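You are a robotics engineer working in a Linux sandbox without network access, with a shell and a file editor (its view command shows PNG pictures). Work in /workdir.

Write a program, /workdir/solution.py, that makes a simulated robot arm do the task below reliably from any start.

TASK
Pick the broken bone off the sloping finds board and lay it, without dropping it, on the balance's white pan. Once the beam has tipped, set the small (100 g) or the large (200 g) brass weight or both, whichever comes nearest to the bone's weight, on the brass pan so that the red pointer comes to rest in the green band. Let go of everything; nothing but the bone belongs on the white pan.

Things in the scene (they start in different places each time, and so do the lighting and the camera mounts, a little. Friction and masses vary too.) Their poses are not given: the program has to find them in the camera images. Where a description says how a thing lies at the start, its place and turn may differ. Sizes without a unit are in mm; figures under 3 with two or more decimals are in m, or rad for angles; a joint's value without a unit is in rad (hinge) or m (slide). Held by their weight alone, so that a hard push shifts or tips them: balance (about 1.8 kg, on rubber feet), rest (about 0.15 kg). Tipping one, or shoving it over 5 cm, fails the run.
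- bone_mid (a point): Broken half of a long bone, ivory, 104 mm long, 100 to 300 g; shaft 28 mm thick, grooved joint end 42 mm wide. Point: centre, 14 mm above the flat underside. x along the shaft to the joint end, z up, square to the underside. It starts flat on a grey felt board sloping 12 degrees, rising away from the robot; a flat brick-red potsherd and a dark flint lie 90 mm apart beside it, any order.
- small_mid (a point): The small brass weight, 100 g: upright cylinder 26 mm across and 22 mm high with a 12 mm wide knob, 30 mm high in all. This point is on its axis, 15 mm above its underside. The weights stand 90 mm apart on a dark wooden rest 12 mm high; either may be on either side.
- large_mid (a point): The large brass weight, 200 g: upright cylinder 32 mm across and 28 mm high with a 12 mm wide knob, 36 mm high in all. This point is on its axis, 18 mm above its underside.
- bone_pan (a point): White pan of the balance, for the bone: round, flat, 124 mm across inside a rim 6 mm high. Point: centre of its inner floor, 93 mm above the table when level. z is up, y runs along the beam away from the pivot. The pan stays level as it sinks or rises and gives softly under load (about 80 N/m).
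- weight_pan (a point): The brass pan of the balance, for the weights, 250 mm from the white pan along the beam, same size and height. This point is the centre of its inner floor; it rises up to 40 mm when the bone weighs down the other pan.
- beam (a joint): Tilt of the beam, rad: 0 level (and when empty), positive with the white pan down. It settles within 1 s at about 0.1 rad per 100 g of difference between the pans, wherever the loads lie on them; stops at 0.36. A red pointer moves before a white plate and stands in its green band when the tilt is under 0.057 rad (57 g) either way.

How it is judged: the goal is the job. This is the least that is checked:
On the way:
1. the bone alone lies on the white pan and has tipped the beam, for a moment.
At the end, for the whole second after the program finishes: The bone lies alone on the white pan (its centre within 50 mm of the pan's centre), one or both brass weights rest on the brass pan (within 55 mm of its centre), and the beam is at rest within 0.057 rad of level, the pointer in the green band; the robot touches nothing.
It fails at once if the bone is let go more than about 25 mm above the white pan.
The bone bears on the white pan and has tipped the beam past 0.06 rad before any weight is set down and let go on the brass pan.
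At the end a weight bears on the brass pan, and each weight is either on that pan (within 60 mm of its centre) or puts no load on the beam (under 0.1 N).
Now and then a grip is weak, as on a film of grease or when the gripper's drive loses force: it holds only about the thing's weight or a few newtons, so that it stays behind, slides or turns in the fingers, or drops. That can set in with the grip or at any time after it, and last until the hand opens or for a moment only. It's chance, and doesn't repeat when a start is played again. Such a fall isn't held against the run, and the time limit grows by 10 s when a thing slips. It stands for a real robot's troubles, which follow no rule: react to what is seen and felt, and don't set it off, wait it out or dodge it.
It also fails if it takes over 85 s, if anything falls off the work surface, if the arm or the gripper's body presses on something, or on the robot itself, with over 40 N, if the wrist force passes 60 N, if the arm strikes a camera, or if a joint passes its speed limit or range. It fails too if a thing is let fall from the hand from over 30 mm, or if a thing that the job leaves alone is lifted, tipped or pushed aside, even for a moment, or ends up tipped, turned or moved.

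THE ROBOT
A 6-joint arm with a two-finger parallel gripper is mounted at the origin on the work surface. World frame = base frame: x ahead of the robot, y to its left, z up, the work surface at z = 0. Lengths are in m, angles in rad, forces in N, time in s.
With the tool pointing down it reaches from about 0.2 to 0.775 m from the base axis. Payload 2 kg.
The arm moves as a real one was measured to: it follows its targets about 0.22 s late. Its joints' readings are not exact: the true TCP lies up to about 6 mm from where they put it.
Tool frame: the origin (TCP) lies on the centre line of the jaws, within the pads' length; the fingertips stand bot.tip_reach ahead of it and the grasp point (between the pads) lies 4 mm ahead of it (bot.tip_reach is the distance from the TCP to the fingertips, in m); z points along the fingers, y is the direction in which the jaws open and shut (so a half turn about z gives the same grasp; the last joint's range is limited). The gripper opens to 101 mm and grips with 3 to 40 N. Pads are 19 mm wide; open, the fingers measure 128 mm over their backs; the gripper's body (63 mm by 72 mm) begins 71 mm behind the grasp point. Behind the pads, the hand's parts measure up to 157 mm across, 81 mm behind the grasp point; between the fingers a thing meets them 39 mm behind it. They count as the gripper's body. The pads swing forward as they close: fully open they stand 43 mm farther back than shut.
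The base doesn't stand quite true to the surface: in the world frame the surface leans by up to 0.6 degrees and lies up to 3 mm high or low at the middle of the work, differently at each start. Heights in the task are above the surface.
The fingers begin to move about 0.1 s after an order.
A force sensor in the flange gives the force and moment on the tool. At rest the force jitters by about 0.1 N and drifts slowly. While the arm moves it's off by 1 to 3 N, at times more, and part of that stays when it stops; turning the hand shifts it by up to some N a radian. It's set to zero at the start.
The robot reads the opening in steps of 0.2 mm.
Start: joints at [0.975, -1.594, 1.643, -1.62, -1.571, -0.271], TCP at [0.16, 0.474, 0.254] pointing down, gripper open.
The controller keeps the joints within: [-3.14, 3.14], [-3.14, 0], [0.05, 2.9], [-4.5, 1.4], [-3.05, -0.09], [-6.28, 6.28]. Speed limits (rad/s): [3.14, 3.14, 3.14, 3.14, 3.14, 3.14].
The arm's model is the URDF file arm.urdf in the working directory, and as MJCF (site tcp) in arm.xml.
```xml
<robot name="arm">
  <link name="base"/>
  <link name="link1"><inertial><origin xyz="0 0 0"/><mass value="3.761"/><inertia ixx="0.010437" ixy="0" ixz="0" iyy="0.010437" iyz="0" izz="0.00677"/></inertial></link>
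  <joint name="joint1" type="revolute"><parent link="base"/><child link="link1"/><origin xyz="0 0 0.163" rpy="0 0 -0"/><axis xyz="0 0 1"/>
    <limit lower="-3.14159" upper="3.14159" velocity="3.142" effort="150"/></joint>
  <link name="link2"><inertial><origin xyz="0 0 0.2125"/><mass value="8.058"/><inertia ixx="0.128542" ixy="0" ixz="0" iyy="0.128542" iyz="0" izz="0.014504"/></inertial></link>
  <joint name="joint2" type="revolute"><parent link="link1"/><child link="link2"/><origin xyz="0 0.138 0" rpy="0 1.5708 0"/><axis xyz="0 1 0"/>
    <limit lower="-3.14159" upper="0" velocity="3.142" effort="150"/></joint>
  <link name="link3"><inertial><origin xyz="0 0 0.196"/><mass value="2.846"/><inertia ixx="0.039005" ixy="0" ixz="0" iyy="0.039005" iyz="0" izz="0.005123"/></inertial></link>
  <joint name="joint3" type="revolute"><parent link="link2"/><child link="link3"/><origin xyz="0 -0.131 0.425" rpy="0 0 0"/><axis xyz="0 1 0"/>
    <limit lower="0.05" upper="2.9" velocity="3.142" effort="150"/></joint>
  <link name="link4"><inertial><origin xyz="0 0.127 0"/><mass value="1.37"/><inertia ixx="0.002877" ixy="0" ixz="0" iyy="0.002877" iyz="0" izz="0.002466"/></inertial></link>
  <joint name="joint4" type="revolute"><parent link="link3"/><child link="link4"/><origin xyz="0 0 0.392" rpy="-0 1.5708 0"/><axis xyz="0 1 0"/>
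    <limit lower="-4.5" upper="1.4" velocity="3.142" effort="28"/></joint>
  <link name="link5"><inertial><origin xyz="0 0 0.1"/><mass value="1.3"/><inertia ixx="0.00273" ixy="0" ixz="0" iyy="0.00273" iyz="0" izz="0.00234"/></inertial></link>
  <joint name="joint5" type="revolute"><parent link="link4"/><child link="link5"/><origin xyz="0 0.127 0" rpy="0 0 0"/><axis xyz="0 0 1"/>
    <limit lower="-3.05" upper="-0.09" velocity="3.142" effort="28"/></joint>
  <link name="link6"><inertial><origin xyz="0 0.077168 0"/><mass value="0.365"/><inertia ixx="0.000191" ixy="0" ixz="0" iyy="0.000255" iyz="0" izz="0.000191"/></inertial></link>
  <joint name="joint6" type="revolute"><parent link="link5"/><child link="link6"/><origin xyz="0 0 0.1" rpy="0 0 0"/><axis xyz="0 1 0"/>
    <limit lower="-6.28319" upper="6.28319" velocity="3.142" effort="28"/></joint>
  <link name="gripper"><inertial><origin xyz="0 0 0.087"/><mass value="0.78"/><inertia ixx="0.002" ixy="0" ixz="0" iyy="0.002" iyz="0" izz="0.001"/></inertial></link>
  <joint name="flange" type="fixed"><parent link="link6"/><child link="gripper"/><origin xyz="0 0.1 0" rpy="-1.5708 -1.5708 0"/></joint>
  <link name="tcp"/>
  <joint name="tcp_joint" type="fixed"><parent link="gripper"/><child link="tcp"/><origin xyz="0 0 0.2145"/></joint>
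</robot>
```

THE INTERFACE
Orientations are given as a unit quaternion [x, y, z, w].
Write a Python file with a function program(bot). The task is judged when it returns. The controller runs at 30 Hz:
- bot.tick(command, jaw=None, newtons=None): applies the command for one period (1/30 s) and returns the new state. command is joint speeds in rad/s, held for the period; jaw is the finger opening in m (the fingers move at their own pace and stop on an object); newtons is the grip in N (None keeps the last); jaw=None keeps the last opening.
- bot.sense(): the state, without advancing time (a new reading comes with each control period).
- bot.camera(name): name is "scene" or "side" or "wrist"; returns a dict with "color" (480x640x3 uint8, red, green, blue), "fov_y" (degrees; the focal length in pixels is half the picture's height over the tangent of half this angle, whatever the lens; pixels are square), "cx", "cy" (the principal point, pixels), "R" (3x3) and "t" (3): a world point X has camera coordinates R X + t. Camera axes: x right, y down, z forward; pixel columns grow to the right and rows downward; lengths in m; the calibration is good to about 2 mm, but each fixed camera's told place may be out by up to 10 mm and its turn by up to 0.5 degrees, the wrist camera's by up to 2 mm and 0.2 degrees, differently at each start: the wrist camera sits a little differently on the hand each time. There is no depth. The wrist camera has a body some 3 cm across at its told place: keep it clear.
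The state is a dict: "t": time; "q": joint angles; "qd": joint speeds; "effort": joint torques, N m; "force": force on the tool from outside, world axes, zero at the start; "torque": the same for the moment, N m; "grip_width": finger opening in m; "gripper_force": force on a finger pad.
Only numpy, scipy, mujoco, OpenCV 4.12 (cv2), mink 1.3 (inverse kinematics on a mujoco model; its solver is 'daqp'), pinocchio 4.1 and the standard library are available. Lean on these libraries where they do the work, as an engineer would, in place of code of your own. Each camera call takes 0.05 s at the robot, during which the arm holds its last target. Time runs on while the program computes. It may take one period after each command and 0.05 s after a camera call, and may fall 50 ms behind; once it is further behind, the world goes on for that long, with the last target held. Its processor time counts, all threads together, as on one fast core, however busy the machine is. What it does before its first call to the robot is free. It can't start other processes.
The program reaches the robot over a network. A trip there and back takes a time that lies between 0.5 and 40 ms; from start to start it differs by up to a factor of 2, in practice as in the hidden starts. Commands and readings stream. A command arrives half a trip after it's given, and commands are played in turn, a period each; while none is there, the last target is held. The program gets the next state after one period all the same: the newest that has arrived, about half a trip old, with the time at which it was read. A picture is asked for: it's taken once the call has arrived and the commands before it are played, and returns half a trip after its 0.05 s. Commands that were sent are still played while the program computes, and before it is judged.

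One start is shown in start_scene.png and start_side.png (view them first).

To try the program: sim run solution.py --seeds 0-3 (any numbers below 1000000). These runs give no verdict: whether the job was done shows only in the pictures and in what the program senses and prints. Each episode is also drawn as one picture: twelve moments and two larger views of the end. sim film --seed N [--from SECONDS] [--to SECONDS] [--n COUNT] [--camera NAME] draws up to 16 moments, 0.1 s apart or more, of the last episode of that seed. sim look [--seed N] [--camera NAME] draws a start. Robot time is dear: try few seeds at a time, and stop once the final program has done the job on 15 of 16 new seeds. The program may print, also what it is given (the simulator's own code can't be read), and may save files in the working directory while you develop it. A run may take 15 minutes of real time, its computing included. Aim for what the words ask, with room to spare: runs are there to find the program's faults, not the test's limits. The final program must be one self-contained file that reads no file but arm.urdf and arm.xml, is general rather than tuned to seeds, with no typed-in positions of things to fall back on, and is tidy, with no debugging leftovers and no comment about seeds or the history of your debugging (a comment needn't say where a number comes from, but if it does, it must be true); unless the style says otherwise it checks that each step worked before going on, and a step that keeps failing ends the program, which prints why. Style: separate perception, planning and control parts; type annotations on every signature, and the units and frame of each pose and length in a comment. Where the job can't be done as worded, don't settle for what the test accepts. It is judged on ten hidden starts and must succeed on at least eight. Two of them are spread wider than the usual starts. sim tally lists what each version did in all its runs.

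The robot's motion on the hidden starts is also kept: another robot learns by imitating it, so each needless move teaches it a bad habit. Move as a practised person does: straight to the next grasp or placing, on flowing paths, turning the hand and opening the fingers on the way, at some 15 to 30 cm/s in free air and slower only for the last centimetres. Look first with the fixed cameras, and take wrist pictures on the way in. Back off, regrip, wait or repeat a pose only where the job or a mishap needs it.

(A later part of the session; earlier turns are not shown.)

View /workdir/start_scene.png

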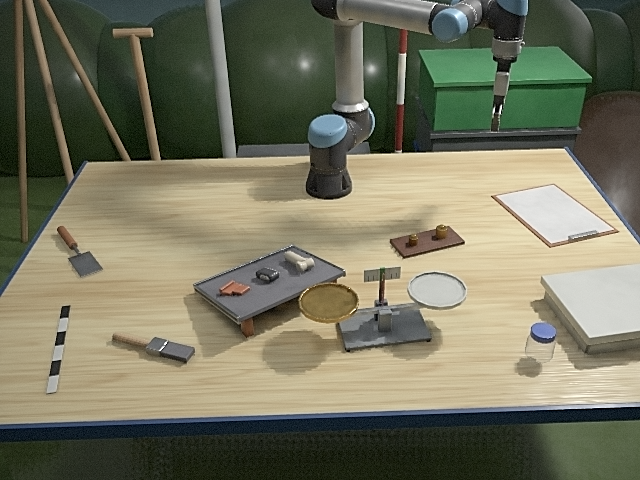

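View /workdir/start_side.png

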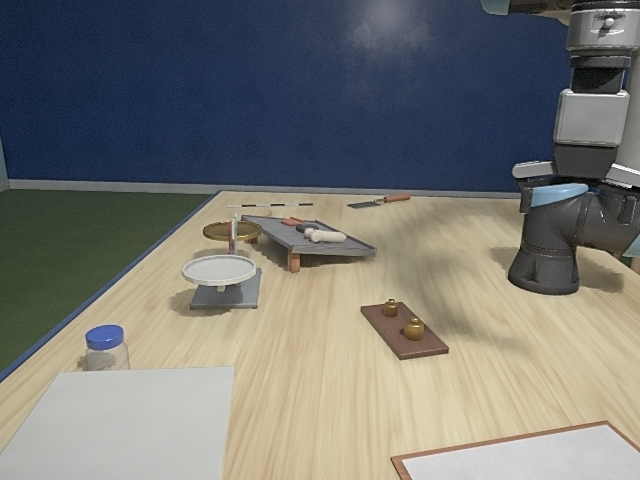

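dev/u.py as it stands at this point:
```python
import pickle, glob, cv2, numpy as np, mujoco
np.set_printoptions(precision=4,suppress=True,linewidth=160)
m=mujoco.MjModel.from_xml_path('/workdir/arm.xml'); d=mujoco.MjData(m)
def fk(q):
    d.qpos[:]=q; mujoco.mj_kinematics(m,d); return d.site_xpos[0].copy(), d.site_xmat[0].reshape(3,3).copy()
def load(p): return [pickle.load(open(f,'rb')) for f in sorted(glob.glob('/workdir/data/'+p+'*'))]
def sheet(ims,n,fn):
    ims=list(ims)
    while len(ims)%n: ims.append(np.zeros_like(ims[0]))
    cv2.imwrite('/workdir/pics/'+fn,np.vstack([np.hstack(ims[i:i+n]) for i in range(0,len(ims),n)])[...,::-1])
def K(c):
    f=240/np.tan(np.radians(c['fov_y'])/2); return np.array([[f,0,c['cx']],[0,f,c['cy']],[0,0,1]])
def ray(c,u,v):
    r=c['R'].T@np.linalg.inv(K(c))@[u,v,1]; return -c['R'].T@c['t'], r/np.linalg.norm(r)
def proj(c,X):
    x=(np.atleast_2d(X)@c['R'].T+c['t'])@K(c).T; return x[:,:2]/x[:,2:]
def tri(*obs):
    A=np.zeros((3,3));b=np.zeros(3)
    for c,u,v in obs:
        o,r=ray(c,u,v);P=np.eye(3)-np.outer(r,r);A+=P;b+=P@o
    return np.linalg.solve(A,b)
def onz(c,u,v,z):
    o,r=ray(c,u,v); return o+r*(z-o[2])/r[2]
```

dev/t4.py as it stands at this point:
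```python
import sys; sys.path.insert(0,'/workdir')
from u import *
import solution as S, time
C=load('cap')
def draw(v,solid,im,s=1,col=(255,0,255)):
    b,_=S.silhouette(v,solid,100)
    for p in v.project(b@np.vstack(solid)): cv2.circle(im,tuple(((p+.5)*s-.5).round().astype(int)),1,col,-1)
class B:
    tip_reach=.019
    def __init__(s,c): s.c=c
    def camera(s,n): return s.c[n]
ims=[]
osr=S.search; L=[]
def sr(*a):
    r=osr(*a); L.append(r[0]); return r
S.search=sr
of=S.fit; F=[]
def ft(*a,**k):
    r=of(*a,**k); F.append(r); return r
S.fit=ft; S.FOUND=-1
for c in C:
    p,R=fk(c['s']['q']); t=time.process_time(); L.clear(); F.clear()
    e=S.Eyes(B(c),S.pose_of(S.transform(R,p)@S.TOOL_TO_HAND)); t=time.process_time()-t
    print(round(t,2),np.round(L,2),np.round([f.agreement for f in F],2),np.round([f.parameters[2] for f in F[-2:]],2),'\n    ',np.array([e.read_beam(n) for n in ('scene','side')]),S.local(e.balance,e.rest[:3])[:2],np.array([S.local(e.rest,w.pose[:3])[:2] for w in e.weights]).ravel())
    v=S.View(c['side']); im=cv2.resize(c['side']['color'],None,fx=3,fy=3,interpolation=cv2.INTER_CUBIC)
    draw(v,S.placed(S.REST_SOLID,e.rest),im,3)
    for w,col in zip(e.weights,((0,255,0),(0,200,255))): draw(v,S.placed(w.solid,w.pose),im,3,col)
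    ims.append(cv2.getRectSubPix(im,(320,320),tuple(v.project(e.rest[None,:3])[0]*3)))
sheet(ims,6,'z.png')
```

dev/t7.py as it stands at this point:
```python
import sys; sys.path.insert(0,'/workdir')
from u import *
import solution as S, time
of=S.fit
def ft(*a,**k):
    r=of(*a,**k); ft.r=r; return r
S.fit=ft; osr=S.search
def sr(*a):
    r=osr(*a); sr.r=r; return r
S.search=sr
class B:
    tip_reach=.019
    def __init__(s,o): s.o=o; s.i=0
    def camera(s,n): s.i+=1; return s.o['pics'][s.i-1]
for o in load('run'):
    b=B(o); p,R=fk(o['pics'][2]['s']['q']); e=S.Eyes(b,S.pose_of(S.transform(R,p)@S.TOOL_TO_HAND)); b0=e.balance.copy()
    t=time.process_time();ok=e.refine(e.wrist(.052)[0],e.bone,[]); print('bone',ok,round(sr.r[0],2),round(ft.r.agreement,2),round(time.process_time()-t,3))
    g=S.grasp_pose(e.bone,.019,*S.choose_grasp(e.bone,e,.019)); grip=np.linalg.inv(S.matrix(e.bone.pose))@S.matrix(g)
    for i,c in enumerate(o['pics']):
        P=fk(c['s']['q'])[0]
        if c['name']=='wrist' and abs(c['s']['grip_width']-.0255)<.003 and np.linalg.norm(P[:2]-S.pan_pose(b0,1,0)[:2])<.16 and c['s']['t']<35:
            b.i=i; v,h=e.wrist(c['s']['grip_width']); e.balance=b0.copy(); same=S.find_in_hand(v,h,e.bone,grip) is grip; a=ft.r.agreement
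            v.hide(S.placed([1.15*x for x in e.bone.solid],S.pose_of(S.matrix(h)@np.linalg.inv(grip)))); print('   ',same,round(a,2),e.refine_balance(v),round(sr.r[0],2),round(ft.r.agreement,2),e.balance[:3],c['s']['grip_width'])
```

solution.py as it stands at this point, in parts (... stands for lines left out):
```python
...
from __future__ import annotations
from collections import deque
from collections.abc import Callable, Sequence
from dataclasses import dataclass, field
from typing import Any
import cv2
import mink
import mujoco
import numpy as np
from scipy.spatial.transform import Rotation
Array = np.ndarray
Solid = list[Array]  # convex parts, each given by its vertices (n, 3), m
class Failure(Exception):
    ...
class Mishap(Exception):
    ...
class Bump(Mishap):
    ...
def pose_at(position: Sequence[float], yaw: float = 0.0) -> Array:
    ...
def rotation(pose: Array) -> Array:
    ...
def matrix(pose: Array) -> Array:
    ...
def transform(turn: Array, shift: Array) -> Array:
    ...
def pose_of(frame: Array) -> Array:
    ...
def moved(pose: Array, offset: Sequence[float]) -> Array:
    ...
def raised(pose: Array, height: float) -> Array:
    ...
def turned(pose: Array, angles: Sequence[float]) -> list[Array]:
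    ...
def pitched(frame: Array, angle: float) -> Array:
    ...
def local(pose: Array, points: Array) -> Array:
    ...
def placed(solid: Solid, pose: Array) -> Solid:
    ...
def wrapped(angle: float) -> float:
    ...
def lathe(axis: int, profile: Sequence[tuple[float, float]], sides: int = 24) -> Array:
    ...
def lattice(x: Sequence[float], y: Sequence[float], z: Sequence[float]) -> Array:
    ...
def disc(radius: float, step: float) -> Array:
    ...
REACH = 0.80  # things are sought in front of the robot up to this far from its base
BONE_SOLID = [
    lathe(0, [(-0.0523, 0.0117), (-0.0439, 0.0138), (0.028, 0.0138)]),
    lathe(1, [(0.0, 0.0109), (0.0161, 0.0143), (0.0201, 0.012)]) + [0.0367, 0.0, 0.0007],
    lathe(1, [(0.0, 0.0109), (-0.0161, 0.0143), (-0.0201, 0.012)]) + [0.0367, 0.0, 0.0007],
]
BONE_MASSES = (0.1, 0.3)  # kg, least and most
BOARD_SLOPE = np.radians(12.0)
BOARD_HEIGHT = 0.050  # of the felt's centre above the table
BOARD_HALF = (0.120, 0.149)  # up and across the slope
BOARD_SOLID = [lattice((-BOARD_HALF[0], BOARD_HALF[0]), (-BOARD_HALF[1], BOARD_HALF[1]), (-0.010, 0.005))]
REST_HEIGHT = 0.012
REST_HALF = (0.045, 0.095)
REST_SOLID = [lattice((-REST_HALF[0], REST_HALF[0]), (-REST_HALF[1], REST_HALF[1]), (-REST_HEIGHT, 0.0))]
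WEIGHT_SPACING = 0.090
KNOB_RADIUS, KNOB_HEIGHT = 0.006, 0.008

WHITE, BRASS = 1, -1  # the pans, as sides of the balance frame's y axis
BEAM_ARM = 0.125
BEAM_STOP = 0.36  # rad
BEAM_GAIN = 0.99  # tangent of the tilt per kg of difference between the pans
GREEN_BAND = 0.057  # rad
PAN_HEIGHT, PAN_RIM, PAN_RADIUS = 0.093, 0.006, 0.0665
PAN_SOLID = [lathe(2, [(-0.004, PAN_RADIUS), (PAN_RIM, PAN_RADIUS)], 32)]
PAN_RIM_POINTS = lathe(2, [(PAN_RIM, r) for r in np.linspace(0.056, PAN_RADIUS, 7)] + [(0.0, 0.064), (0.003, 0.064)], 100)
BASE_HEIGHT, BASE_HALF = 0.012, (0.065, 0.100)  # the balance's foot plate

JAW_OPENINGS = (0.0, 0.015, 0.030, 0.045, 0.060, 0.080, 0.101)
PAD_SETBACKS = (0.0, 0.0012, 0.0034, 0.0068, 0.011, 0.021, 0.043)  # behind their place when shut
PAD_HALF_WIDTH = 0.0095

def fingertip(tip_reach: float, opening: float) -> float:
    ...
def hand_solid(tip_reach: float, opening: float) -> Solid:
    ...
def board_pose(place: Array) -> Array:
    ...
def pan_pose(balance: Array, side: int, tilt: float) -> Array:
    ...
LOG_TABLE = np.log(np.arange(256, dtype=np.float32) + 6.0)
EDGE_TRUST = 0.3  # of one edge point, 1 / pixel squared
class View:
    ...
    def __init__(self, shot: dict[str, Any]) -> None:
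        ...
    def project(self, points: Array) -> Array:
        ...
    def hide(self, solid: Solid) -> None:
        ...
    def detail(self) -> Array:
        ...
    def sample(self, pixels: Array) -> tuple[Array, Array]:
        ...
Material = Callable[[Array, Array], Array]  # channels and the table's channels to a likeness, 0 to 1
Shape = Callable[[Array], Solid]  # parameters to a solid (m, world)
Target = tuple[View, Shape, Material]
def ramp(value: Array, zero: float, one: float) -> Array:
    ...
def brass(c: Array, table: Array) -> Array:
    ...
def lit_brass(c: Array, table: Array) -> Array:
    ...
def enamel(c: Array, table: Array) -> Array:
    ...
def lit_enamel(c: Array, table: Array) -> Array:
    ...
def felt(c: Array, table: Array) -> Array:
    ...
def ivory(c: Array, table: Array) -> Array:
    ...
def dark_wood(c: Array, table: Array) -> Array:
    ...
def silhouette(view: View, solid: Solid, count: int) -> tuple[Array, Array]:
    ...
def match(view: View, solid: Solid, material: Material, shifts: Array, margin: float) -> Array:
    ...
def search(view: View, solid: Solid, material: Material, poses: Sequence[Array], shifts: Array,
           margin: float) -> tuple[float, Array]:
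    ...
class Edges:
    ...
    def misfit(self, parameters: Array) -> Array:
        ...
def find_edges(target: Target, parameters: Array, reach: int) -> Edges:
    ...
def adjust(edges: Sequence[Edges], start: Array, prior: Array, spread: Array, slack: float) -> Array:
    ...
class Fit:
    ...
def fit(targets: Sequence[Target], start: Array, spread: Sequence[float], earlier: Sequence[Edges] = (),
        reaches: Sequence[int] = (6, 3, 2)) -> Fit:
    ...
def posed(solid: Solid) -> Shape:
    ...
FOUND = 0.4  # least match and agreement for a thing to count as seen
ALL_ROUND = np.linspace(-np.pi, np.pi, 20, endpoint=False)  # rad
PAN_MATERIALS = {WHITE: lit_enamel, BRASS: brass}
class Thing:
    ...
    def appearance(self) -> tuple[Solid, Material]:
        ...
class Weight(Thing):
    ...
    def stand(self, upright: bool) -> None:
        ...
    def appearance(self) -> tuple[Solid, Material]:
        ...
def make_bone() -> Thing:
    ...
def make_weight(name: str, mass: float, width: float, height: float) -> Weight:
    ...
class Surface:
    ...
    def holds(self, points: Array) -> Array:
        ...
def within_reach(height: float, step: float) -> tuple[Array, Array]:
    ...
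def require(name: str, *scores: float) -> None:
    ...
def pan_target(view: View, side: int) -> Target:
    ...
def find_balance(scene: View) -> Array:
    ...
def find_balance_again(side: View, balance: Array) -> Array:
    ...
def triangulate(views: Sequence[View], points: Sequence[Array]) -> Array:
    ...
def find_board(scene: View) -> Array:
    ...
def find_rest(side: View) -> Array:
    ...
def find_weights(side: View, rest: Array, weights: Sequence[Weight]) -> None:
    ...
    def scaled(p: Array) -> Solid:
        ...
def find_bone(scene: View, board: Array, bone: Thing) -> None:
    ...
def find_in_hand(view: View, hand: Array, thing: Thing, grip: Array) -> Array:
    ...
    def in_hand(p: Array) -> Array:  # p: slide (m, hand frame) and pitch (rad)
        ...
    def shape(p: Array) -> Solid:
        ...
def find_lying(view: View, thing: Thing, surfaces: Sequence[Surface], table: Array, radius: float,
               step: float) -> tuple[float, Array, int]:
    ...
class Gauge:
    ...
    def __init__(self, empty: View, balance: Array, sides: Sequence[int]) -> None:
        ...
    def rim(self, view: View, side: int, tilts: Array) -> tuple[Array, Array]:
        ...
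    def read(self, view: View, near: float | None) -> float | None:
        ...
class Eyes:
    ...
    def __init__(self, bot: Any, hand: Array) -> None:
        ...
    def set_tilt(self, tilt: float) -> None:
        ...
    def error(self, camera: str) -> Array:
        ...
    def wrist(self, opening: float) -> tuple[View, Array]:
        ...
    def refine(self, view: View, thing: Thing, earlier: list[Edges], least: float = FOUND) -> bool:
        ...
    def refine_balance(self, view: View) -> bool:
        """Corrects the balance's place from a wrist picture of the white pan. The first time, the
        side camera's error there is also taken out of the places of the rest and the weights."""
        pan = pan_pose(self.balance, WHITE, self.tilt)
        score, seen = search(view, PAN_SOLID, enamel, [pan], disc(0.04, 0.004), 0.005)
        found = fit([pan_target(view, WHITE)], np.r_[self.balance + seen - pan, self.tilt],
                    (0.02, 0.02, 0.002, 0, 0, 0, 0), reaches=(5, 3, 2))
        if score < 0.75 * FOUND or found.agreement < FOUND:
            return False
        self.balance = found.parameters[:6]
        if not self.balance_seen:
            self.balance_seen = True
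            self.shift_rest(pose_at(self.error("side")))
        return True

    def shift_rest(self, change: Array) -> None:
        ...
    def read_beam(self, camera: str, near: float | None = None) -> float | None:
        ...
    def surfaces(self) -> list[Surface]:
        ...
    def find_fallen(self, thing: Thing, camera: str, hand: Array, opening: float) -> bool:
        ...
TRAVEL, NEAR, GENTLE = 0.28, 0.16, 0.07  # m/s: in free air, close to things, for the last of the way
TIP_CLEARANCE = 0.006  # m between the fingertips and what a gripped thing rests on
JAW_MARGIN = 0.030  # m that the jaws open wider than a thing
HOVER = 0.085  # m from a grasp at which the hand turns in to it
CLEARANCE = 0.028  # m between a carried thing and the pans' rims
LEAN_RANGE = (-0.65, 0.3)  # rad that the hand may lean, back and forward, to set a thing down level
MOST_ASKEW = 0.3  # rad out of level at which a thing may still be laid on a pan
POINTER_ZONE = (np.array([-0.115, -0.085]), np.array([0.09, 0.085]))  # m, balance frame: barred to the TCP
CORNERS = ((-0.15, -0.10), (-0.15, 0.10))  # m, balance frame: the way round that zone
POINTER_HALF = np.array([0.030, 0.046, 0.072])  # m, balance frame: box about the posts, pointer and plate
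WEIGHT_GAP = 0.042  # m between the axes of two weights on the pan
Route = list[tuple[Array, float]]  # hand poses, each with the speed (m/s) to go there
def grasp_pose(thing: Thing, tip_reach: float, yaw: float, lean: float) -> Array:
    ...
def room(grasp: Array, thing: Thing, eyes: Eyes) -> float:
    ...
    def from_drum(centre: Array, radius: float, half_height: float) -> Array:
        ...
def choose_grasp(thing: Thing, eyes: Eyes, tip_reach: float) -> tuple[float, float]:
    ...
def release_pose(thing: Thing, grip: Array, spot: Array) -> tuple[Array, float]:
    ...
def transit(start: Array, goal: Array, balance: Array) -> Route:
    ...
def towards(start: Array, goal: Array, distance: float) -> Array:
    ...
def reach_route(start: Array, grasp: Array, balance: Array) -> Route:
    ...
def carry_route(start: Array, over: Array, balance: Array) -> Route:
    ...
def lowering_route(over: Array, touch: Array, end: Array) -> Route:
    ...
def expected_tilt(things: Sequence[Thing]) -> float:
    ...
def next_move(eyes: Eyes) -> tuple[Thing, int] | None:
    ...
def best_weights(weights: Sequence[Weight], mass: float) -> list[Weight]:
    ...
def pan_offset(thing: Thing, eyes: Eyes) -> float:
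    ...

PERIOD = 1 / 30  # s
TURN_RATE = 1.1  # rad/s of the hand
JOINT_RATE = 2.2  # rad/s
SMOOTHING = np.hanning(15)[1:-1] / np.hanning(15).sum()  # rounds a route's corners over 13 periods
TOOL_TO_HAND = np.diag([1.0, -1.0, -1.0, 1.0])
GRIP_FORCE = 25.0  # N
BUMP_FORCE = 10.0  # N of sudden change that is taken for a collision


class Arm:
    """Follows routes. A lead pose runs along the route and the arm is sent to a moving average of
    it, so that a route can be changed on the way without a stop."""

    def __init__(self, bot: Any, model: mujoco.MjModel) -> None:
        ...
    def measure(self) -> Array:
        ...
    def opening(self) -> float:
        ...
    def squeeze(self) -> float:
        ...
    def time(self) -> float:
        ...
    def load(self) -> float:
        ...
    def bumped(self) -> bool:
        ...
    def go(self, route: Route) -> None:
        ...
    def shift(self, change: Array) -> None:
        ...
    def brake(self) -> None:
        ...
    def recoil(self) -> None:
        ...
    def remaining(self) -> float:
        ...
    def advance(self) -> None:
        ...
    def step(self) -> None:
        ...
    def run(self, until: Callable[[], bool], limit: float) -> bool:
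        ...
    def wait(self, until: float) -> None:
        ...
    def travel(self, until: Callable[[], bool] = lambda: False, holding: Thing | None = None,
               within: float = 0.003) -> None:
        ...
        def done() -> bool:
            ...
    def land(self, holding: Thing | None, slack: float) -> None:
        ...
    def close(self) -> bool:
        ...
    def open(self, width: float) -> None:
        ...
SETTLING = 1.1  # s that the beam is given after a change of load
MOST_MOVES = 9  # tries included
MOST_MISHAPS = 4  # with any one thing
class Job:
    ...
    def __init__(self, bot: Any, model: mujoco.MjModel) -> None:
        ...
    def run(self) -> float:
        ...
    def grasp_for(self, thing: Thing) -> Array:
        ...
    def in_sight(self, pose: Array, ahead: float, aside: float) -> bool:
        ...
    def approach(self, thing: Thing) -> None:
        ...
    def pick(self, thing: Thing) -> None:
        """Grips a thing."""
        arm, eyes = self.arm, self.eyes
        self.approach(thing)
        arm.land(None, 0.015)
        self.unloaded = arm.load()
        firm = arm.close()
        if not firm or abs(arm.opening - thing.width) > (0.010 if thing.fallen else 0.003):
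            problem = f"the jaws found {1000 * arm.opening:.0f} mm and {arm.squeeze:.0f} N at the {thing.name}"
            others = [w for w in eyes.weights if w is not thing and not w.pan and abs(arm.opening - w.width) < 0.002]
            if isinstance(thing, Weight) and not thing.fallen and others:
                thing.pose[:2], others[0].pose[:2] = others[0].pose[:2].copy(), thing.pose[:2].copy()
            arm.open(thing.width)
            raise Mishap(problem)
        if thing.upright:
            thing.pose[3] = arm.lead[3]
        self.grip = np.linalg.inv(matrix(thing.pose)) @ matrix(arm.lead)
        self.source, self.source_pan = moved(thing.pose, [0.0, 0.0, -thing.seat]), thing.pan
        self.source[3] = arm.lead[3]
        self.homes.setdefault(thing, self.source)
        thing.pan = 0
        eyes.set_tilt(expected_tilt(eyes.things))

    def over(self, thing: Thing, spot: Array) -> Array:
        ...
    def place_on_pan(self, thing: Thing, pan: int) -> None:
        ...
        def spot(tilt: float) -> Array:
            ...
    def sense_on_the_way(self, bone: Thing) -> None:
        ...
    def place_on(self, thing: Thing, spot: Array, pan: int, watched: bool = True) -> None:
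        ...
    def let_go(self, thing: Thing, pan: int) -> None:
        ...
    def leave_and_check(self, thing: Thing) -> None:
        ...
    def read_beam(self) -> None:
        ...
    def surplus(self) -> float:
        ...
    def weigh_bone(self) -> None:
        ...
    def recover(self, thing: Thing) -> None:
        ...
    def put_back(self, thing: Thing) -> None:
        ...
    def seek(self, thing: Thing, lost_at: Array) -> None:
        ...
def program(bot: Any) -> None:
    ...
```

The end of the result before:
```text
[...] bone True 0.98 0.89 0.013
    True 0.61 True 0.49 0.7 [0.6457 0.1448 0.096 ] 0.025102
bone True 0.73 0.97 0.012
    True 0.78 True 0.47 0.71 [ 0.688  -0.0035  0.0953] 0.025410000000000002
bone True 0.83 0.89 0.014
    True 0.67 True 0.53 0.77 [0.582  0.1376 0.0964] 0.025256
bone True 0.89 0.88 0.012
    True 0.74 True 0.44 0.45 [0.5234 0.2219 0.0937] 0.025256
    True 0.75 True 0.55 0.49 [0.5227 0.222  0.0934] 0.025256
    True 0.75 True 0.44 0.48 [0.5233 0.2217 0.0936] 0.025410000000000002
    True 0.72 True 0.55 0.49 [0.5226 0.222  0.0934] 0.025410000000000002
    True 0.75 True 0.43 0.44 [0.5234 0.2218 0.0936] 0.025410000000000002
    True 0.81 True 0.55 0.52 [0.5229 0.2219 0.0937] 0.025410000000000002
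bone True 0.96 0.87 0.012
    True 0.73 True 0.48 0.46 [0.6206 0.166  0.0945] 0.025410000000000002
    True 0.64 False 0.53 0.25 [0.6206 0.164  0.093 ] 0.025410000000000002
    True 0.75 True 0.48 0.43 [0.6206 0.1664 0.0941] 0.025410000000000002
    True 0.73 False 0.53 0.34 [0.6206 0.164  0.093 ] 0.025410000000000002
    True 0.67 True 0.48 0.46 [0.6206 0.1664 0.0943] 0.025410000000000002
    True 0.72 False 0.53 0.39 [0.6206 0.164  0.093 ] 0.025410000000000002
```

```bash
cd /workdir; python - <<'E'
s=open('dev/t7.py').read()
s=s.replace("for o in load","""ims=[]
def dr(c,r):
    im=cv2.resize(c['color'],None,fx=2,fy=2,interpolation=cv2.INTER_CUBIC); e=r.edges[0]; v=e.view; so=e.shape(r.parameters)
    bl,_=S.silhouette(v,so,150)
    for q in v.project(bl@np.vstack(so)): cv2.circle(im,tuple((q*2+.5).round().astype(int)),1,(255,0,255),-1)
    for q in e.pixels: cv2.circle(im,tuple((q*2+.5).round().astype(int)),2,(0,255,0),-1)
    ims.append(im[0:620,260:960])
for o in load""",1)
s+="            if ft.r.agreement<.5: dr(c,ft.r)\nif ims: sheet([ims[i] for i in (0,1,2,3,-2,-1)] if len(ims)>6 else ims,3,'z.png')\n"
open('dev/t7.py','w').write(s)
E
python dev/t7.py >/dev/null; python - <<'E'
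import sys; sys.path.insert(0,'dev')
from u import *
for o in load('run'): print(sorted({round(l[2]['grip_width']*1000) for l in o['log'] if l[2]['gripper_force']>15}))
E
```

View /workdir/pics/z.png

```text
[24, 25]
[25, 30, 31]
[25, 30]
[25, 31]
[25, 31]
[25, 31]
[24, 25]
[25, 31]
[25, 26]
```

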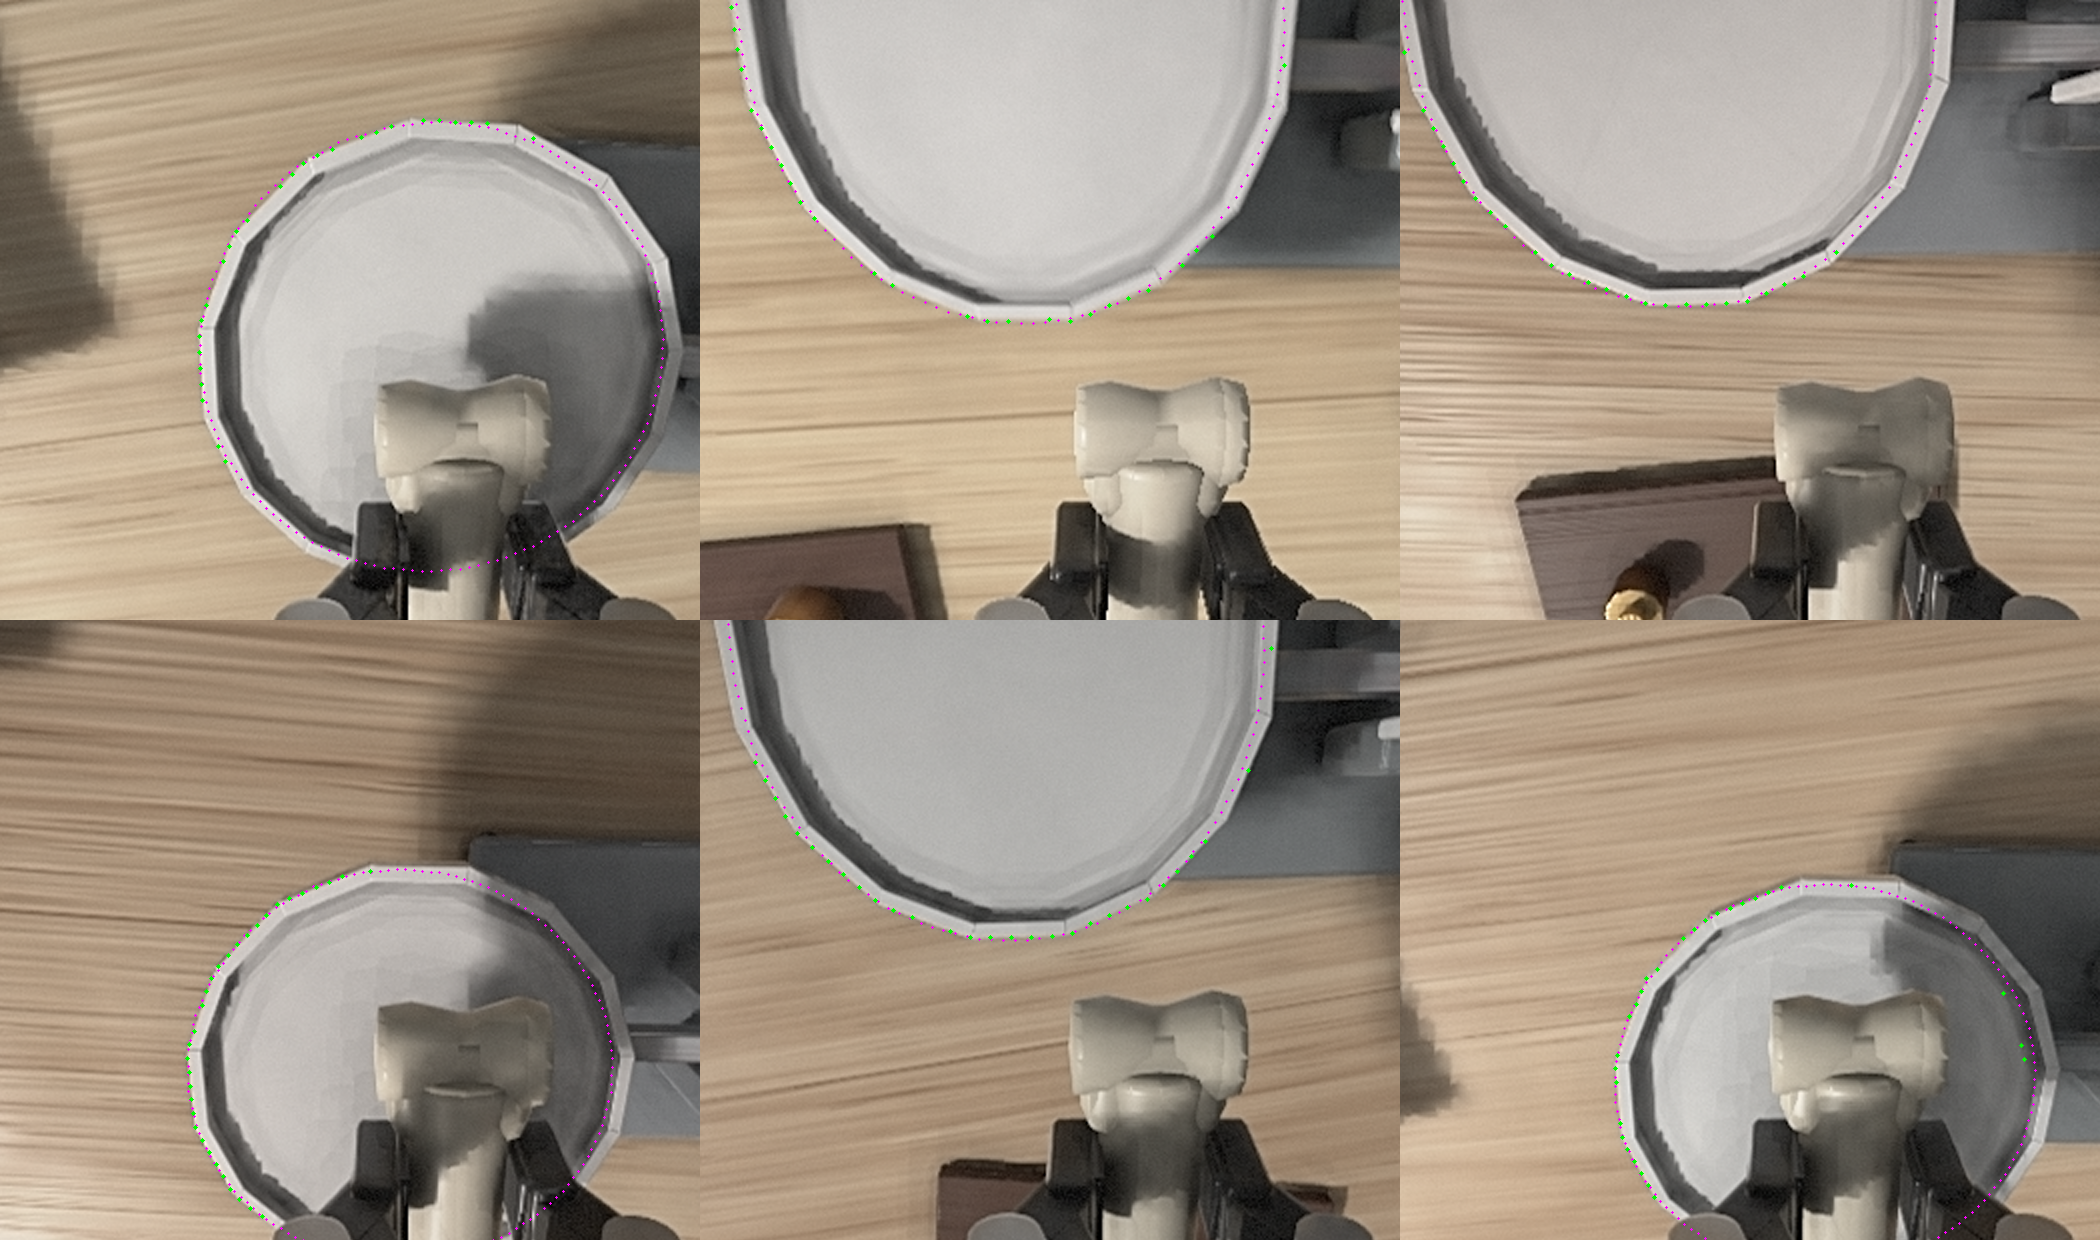

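```bash
cd /workdir; cat > dev/t8.py <<'E'
import sys; sys.path.insert(0,'/workdir')
from u import *
import solution as S
def pan(r,zb): return [S.lathe(2,[(zb,r),(.006,r)],14)[:,[1,0,2]]]
O=load('sv')
for o,b in zip(O,[(.58,.208,.094,-.15),(.669,.115,.093,-.063)]):
    cs=[c for c in o['pics'] if c['tag'] in('still','moving')][4:8]; V=[S.View(c) for c in cs]
    for v in V: v.clear[290:]=0
    for side in (1,-1):
        x=np.r_[S.pan_pose(np.r_[b,0,0],side,0),.068,-.004]
        f=S.fit([(v,lambda x:S.placed(pan(x[6],x[7]),x[:6]),S.PAN_MATERIALS[side]) for v in V],x,(.01,.01,.01,.1,0,0,.003,.003),reaches=(10,7,4,3,2,2)); print(f.parameters,f.agreement,[np.std(e.misfit(f.parameters)).round(2) for e in f.edges])
for o in load('run')[:3]:
    V=[S.View(o['pics'][i]) for i in (5,6)]
    for v in V: v.clear[245:]=0; v.clear[180:,300:430]=0
    p=[f for f in o['fits'] if f[0]==6][0][1]; x=np.r_[S.pan_pose(p[:6],1,0),.068,-.004]
    f=S.fit([(v,lambda x:S.placed(pan(x[6],x[7]),x[:6]),S.lit_enamel) for v in V],x,(.01,.01,.01,.1,0,0,.003,0),reaches=(10,7,4,3,2,2)); print(f.parameters,f.agreement,[np.std(e.misfit(f.parameters)).round(2) for e in f.edges])
E
python dev/t8.py
```

```text
[ 0.6029  0.3309  0.104  -0.115   0.      0.      0.0674  0.0007] 0.8648648648648649 [np.float64(0.77), np.float64(0.71), np.float64(0.69), np.float64(nan)]
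[ 0.5571  0.0828  0.0954 -0.1145  0.      0.      0.0668 -0.0042] 0.8327868852459016 [np.float64(0.89), np.float64(0.78), np.float64(0.81), np.float64(0.79)]
[ 0.6792  0.241   0.095  -0.0178  0.      0.      0.068   0.0014] 0.8008849557522124 [np.float64(0.85), np.float64(0.75), np.float64(0.84), np.float64(0.9)]
[ 0.659  -0.0122  0.089  -0.0726  0.      0.      0.0674 -0.0051] 0.7528089887640449 [np.float64(0.93), np.float64(0.86), np.float64(0.82), np.float64(0.88)]
[ 0.6013  0.3311  0.1004 -0.1272  0.      0.      0.0684 -0.004 ] 0.6938775510204082 [np.float64(0.85), np.float64(0.86)]
[ 0.6784  0.2405  0.0944 -0.0114  0.      0.      0.0681 -0.004 ] 0.696078431372549 [np.float64(0.85), np.float64(0.95)]
[ 0.6678  0.2066  0.0969  0.0483  0.      0.      0.0684 -0.004 ] 0.7454545454545455 [np.float64(0.92), np.float64(0.89)]
numpy/_core/_methods.py:222: RuntimeWarning: Degrees of freedom <= 0 for slice
  ret = _var(a, axis=axis, dtype=dtype, out=out, ddof=ddof,
numpy/_core/_methods.py:180: RuntimeWarning: invalid value encountered in divide
  arrmean = um.true_divide(arrmean, div, out=arrmean,
numpy/_core/_methods.py:214: RuntimeWarning: invalid value encountered in scalar divide
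  ret = ret.dtype.type(ret / rcount)
```

```bash
cd /workdir; cat > dev/t8.py <<'E'
import sys; sys.path.insert(0,'/workdir')
from u import *
import solution as S
O=load('sv'); ims=[]
for o,k,p in ((O[0],2,(.6029,.3309,.110,-.15)),(O[0],3,(.5571,.0828,.101,-.15)),(O[1],2,(.6792,.241,.101,-.063)),(O[1],3,(.659,-.012,.096,-.063))):
    c=[c for c in o['pics'] if c['tag']=='still'][k]; v=S.View(c); g=np.linspace(-.075,.075,451)
    P=S.placed([S.lattice(-g,-g,[0])],S.pose_at(p,p[3]))[0]
    im=cv2.remap(c['color'],np.float32(v.project(P)).reshape(451,451,2),None,cv2.INTER_CUBIC)
    cv2.circle(im,(225,225),186,(255,0,0)); cv2.circle(im,(225,225),204,(0,0,255)); ims.append(im)
sheet(ims,4,'z.png')
E
python dev/t8.py
```

View /workdir/pics/z.png

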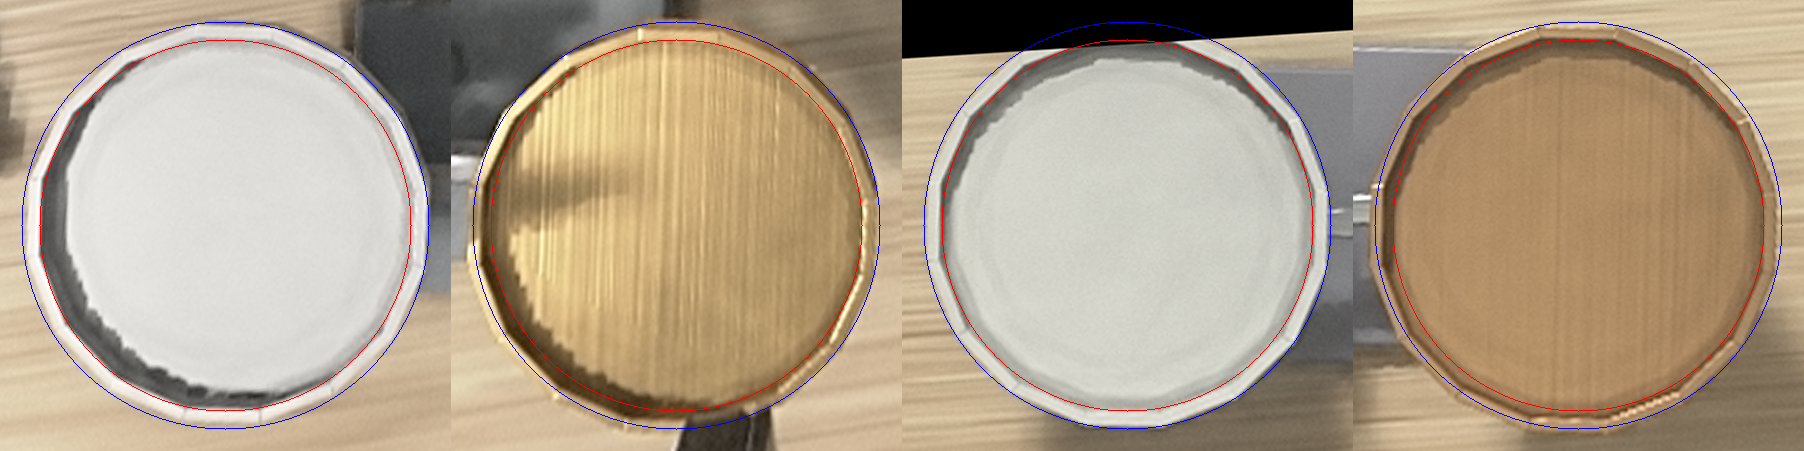

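```bash
cd /workdir; cat > dev/t8.py <<'E'
import sys; sys.path.insert(0,'/workdir')
from u import *
import solution as S
def pan(r,zb): return S.placed([S.lathe(2,[(zb,r),(.006,r)],16)],S.pose_at((0,0,0),np.pi/16))
O=load('sv')
for o,b in zip(O,[(.58,.208,.094,-.17),(.669,.115,.093,-.063)]):
    cs=[c for c in o['pics'] if c['tag'] in('still','moving')][4:8]; V=[S.View(c) for c in cs]
    for v in V: v.clear[290:]=0
    for side in (1,-1):
        x=np.r_[S.pan_pose(np.r_[b,0,0],side,0),.068,-.004]
        f=S.fit([(v,lambda x:S.placed(pan(x[6],x[7]),x[:6]),S.PAN_MATERIALS[side]) for v in V],x,(.01,.01,.01,.1,0,0,.003,.003),reaches=(10,7,4,3,2,2)); print(f.parameters,f.agreement,np.round([np.std(e.misfit(f.parameters)) for e in f.edges if len(e.pixels)],2))
for o in load('run')[:3]:
    V=[S.View(o['pics'][i]) for i in (5,6)]
    for v in V: v.clear[245:]=0; v.clear[180:,300:430]=0
    p=[f for f in o['fits'] if f[0]==6][0][1]; x=np.r_[S.pan_pose(p[:6],1,0),.068,-.004]
    f=S.fit([(v,lambda x:S.placed(pan(x[6],x[7]),x[:6]),S.lit_enamel) for v in V],x,(.01,.01,.01,.1,0,0,.003,0),reaches=(10,7,4,3,2,2)); print(f.parameters,f.agreement,np.round([np.std(e.misfit(f.parameters)) for e in f.edges],2))
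E
python dev/t8.py
python - <<'E'
s=open('solution.py').read()
def rep(a,b):
    global s
    assert s.count(a)==1,(s.count(a),a); s=s.replace(a,b)
rep("0.093, 0.006, 0.0665","0.093, 0.006, 0.0682")
rep("PAN_SOLID = [lathe(2, [(-0.004, PAN_RADIUS), (PAN_RIM, PAN_RADIUS)], 32)]","PAN_SOLID = placed([lathe(2, [(-0.003, PAN_RADIUS), (PAN_RIM, PAN_RADIUS)], 16)], pose_at((0, 0, 0), np.pi / 16))")
rep("np.linspace(0.056, PAN_RADIUS, 7)","np.linspace(0.056, 0.0665, 7)")
rep("(0.02, 0.02, 0.002, 0, 0, 0, 0), reaches=(5, 3, 2))","(0.02, 0.02, 0.003, 0, 0, 0, 0), reaches=(10, 8, 5, 3, 2))")
rep("abs(arm.opening - thing.width) > (0.010 if thing.fallen else 0.003)","abs(arm.opening + PAD_GIVE - thing.width) > (0.010 if thing.fallen else 0.003)")
rep("abs(arm.opening - w.width) < 0.002]","abs(arm.opening + PAD_GIVE - w.width) < 0.002]")
rep("BUMP_FORCE =","PAD_GIVE = 0.002  # m that the opening reads less than a gripped thing's width\nBUMP_FORCE =")
open('solution.py','w').write(s)
E
python dev/t7.py; python dev/t4.py | grep -v '^   ' | cut -c1-120
```

```text
[ 0.6028  0.331   0.1035 -0.1817  0.      0.      0.0674  0.0015] 0.9592760180995475 [0.27 0.35 0.58]
[ 0.5552  0.0826  0.0937 -0.1756  0.      0.      0.0675 -0.0038] 0.8646864686468647 [0.72 0.7  0.8  0.57]
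[ 0.6792  0.2411  0.0945 -0.0871  0.      0.      0.0679  0.003 ] 0.9424778761061947 [0.19 0.27 0.39 0.42]
[ 0.6584 -0.0124  0.0884 -0.0781  0.      0.      0.0676 -0.0057] 0.7985074626865671 [0.71 0.86 0.74 0.74]
[ 0.6013  0.3311  0.101  -0.1831  0.      0.      0.0678 -0.004 ] 0.9595959595959596 [0.38 0.45]
[ 0.6783  0.2405  0.0944 -0.0866  0.      0.      0.0679 -0.004 ] 0.9607843137254902 [0.34 0.26]
[ 0.6676  0.2064  0.0962 -0.0603  0.      0.      0.0682 -0.004 ] 0.9537037037037037 [0.54 0.42]
bone True 0.99 0.89 0.013
    True 0.75 True 0.46 0.95 [0.5823 0.2078 0.0986] 0.025102
    True 0.53 True 0.6 0.92 [0.582  0.2074 0.0992] 0.025102
bone True 0.96 0.9 0.012
    True 0.91 True 0.49 0.97 [0.6708 0.1158 0.0942] 0.025102
    True 0.97 True 0.69 0.95 [0.6701 0.1157 0.0932] 0.025102
bone True 0.94 0.87 0.012
    True 0.78 True 0.53 0.89 [0.668  0.0815 0.0968] 0.025102
    True 0.7 True 0.65 0.91 [0.6677 0.0814 0.0956] 0.025102
bone True 1.0 0.87 0.013
    True 0.81 True 0.55 1.0 [0.6798 0.1418 0.0962] 0.025410000000000002
bone True 0.98 0.89 0.014
    True 0.61 True 0.47 1.0 [0.6506 0.1439 0.0962] 0.025102
bone True 0.73 0.97 0.013
    True 0.78 True 0.51 0.98 [ 0.6892 -0.0039  0.0962] 0.025410000000000002
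bone True 0.83 0.89 0.013
    True 0.67 True 0.55 0.98 [0.5839 0.1381 0.0956] 0.025256
bone True 0.89 0.88 0.012
    True 0.74 True 0.49 0.95 [0.5258 0.2198 0.0994] 0.025256
    True 0.75 True 0.57 0.82 [0.5245 0.2192 0.0982] 0.025256
    True 0.75 True 0.49 0.93 [0.5258 0.2198 0.0994] 0.025410000000000002
    True 0.72 True 0.58 0.76 [0.5244 0.2192 0.098 ] 0.025410000000000002
    True 0.75 True 0.49 0.93 [0.5258 0.2198 0.0994] 0.025410000000000002
    True 0.81 True 0.57 0.82 [0.5246 0.2192 0.0982] 0.025410000000000002
bone True 0.96 0.87 0.012
    True 0.73 True 0.48 1.0 [0.6226 0.1654 0.0995] 0.025410000000000002
    True 0.64 True 0.53 0.81 [0.6206 0.1647 0.0985] 0.025410000000000002
    True 0.75 True 0.49 1.0 [0.6225 0.1654 0.0995] 0.025410000000000002
    True 0.73 True 0.53 0.83 [0.6206 0.1647 0.0983] 0.025410000000000002
    True 0.67 True 0.49 1.0 [0.6225 0.1654 0.0995] 0.025410000000000002
    True 0.72 True 0.53 0.79 [0.6205 0.1648 0.0982] 0.025410000000000002
0.22 [0.93 0.95 0.72 0.9  0.7  0.85 0.92] [0.91 0.59 0.97 0.74 0.86 0.91 0.82] [0.91 0.75] 
0.22 [0.97 0.91 0.78 0.97 0.84 0.87 0.73] [0.82 0.94 0.97 0.78 0.81 0.79 0.78] [0.99 0.81] 
0.21 [0.99 0.83 0.82 0.92 0.8  0.89 0.77] [0.56 0.96 0.83 0.92 0.84 0.91 0.9 ] [0.77 0.97] 
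0.21 [0.9  0.92 0.83 0.9  0.87 0.81 0.83] [0.77 0.91 0.83 0.78 0.72 0.98 0.86] [0.81 0.98] 
0.2 [0.87 0.93 0.79 0.86 0.83 0.83 0.87] [0.92 0.81 0.99 0.8  0.9  0.88 0.88] [0.96 0.79] 
0.21 [0.98 0.91 0.82 0.88 0.77 0.86 0.8 ] [0.93 0.94 0.79 0.78 0.93 0.98 0.97] [0.92 0.79] 
0.2 [0.96 0.9  0.73 0.93 0.77 0.88 0.71] [0.79 0.82 0.97 0.87 0.73 0.95 0.9 ] [0.77 0.98] 
0.2 [0.93 0.85 0.77 0.89 0.9  0.86 0.66] [0.79 0.99 0.84 0.92 0.65 0.8  0.88] [0.96 0.79] 
0.21 [0.97 0.92 0.87 0.9  0.91 0.92 0.78] [0.69 0.98 0.99 0.97 0.75 0.85 0.78] [0.98 0.8 ] 
0.21 [0.95 0.94 0.78 0.92 0.9  0.76 0.74] [0.8  0.76 0.98 0.54 0.74 0.94 0.85] [0.9  0.79] 
0.21 [0.92 0.85 0.8  0.92 0.74 0.88 0.78] [0.79 0.97 0.96 0.98 0.68 0.92 0.94] [0.94 0.8 ] 
0.21 [0.95 0.96 0.85 0.89 0.76 0.8  0.78] [0.71 0.99 0.99 0.82 0.89 1.   0.95] [0.8  0.99] 
0.2 [0.91 0.94 0.71 0.86 0.86 0.82 0.75] [0.86 0.7  0.66 0.94 0.83 0.92 0.89] [0.97 0.83] 
0.21 [0.9  0.95 0.72 0.98 0.84 0.86 0.79] [0.81 0.69 0.97 0.9  0.85 0.91 0.88] [1.01 0.84] 
0.22 [0.82 0.96 0.78 0.94 0.86 0.76 0.93] [0.79 0.77 0.88 0.73 0.96 0.71 0.65] [0.99 0.84] 
0.21 [0.91 0.97 0.77 0.91 0.68 0.81 0.65] [0.87 0.87 0.97 0.89 0.82 0.78 0.72] [0.85 0.97] 
0.21 [0.87 0.97 0.69 0.86 0.79 0.87 0.7 ] [0.91 0.76 0.99 0.93 0.78 0.74 0.76] [1.   0.84] 
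0.21 [0.98 0.9  0.75 0.95 0.86 0.91 0.73] [0.77 0.89 0.97 0.94 0.71 0.92 0.87] [0.81 1.  ]
```

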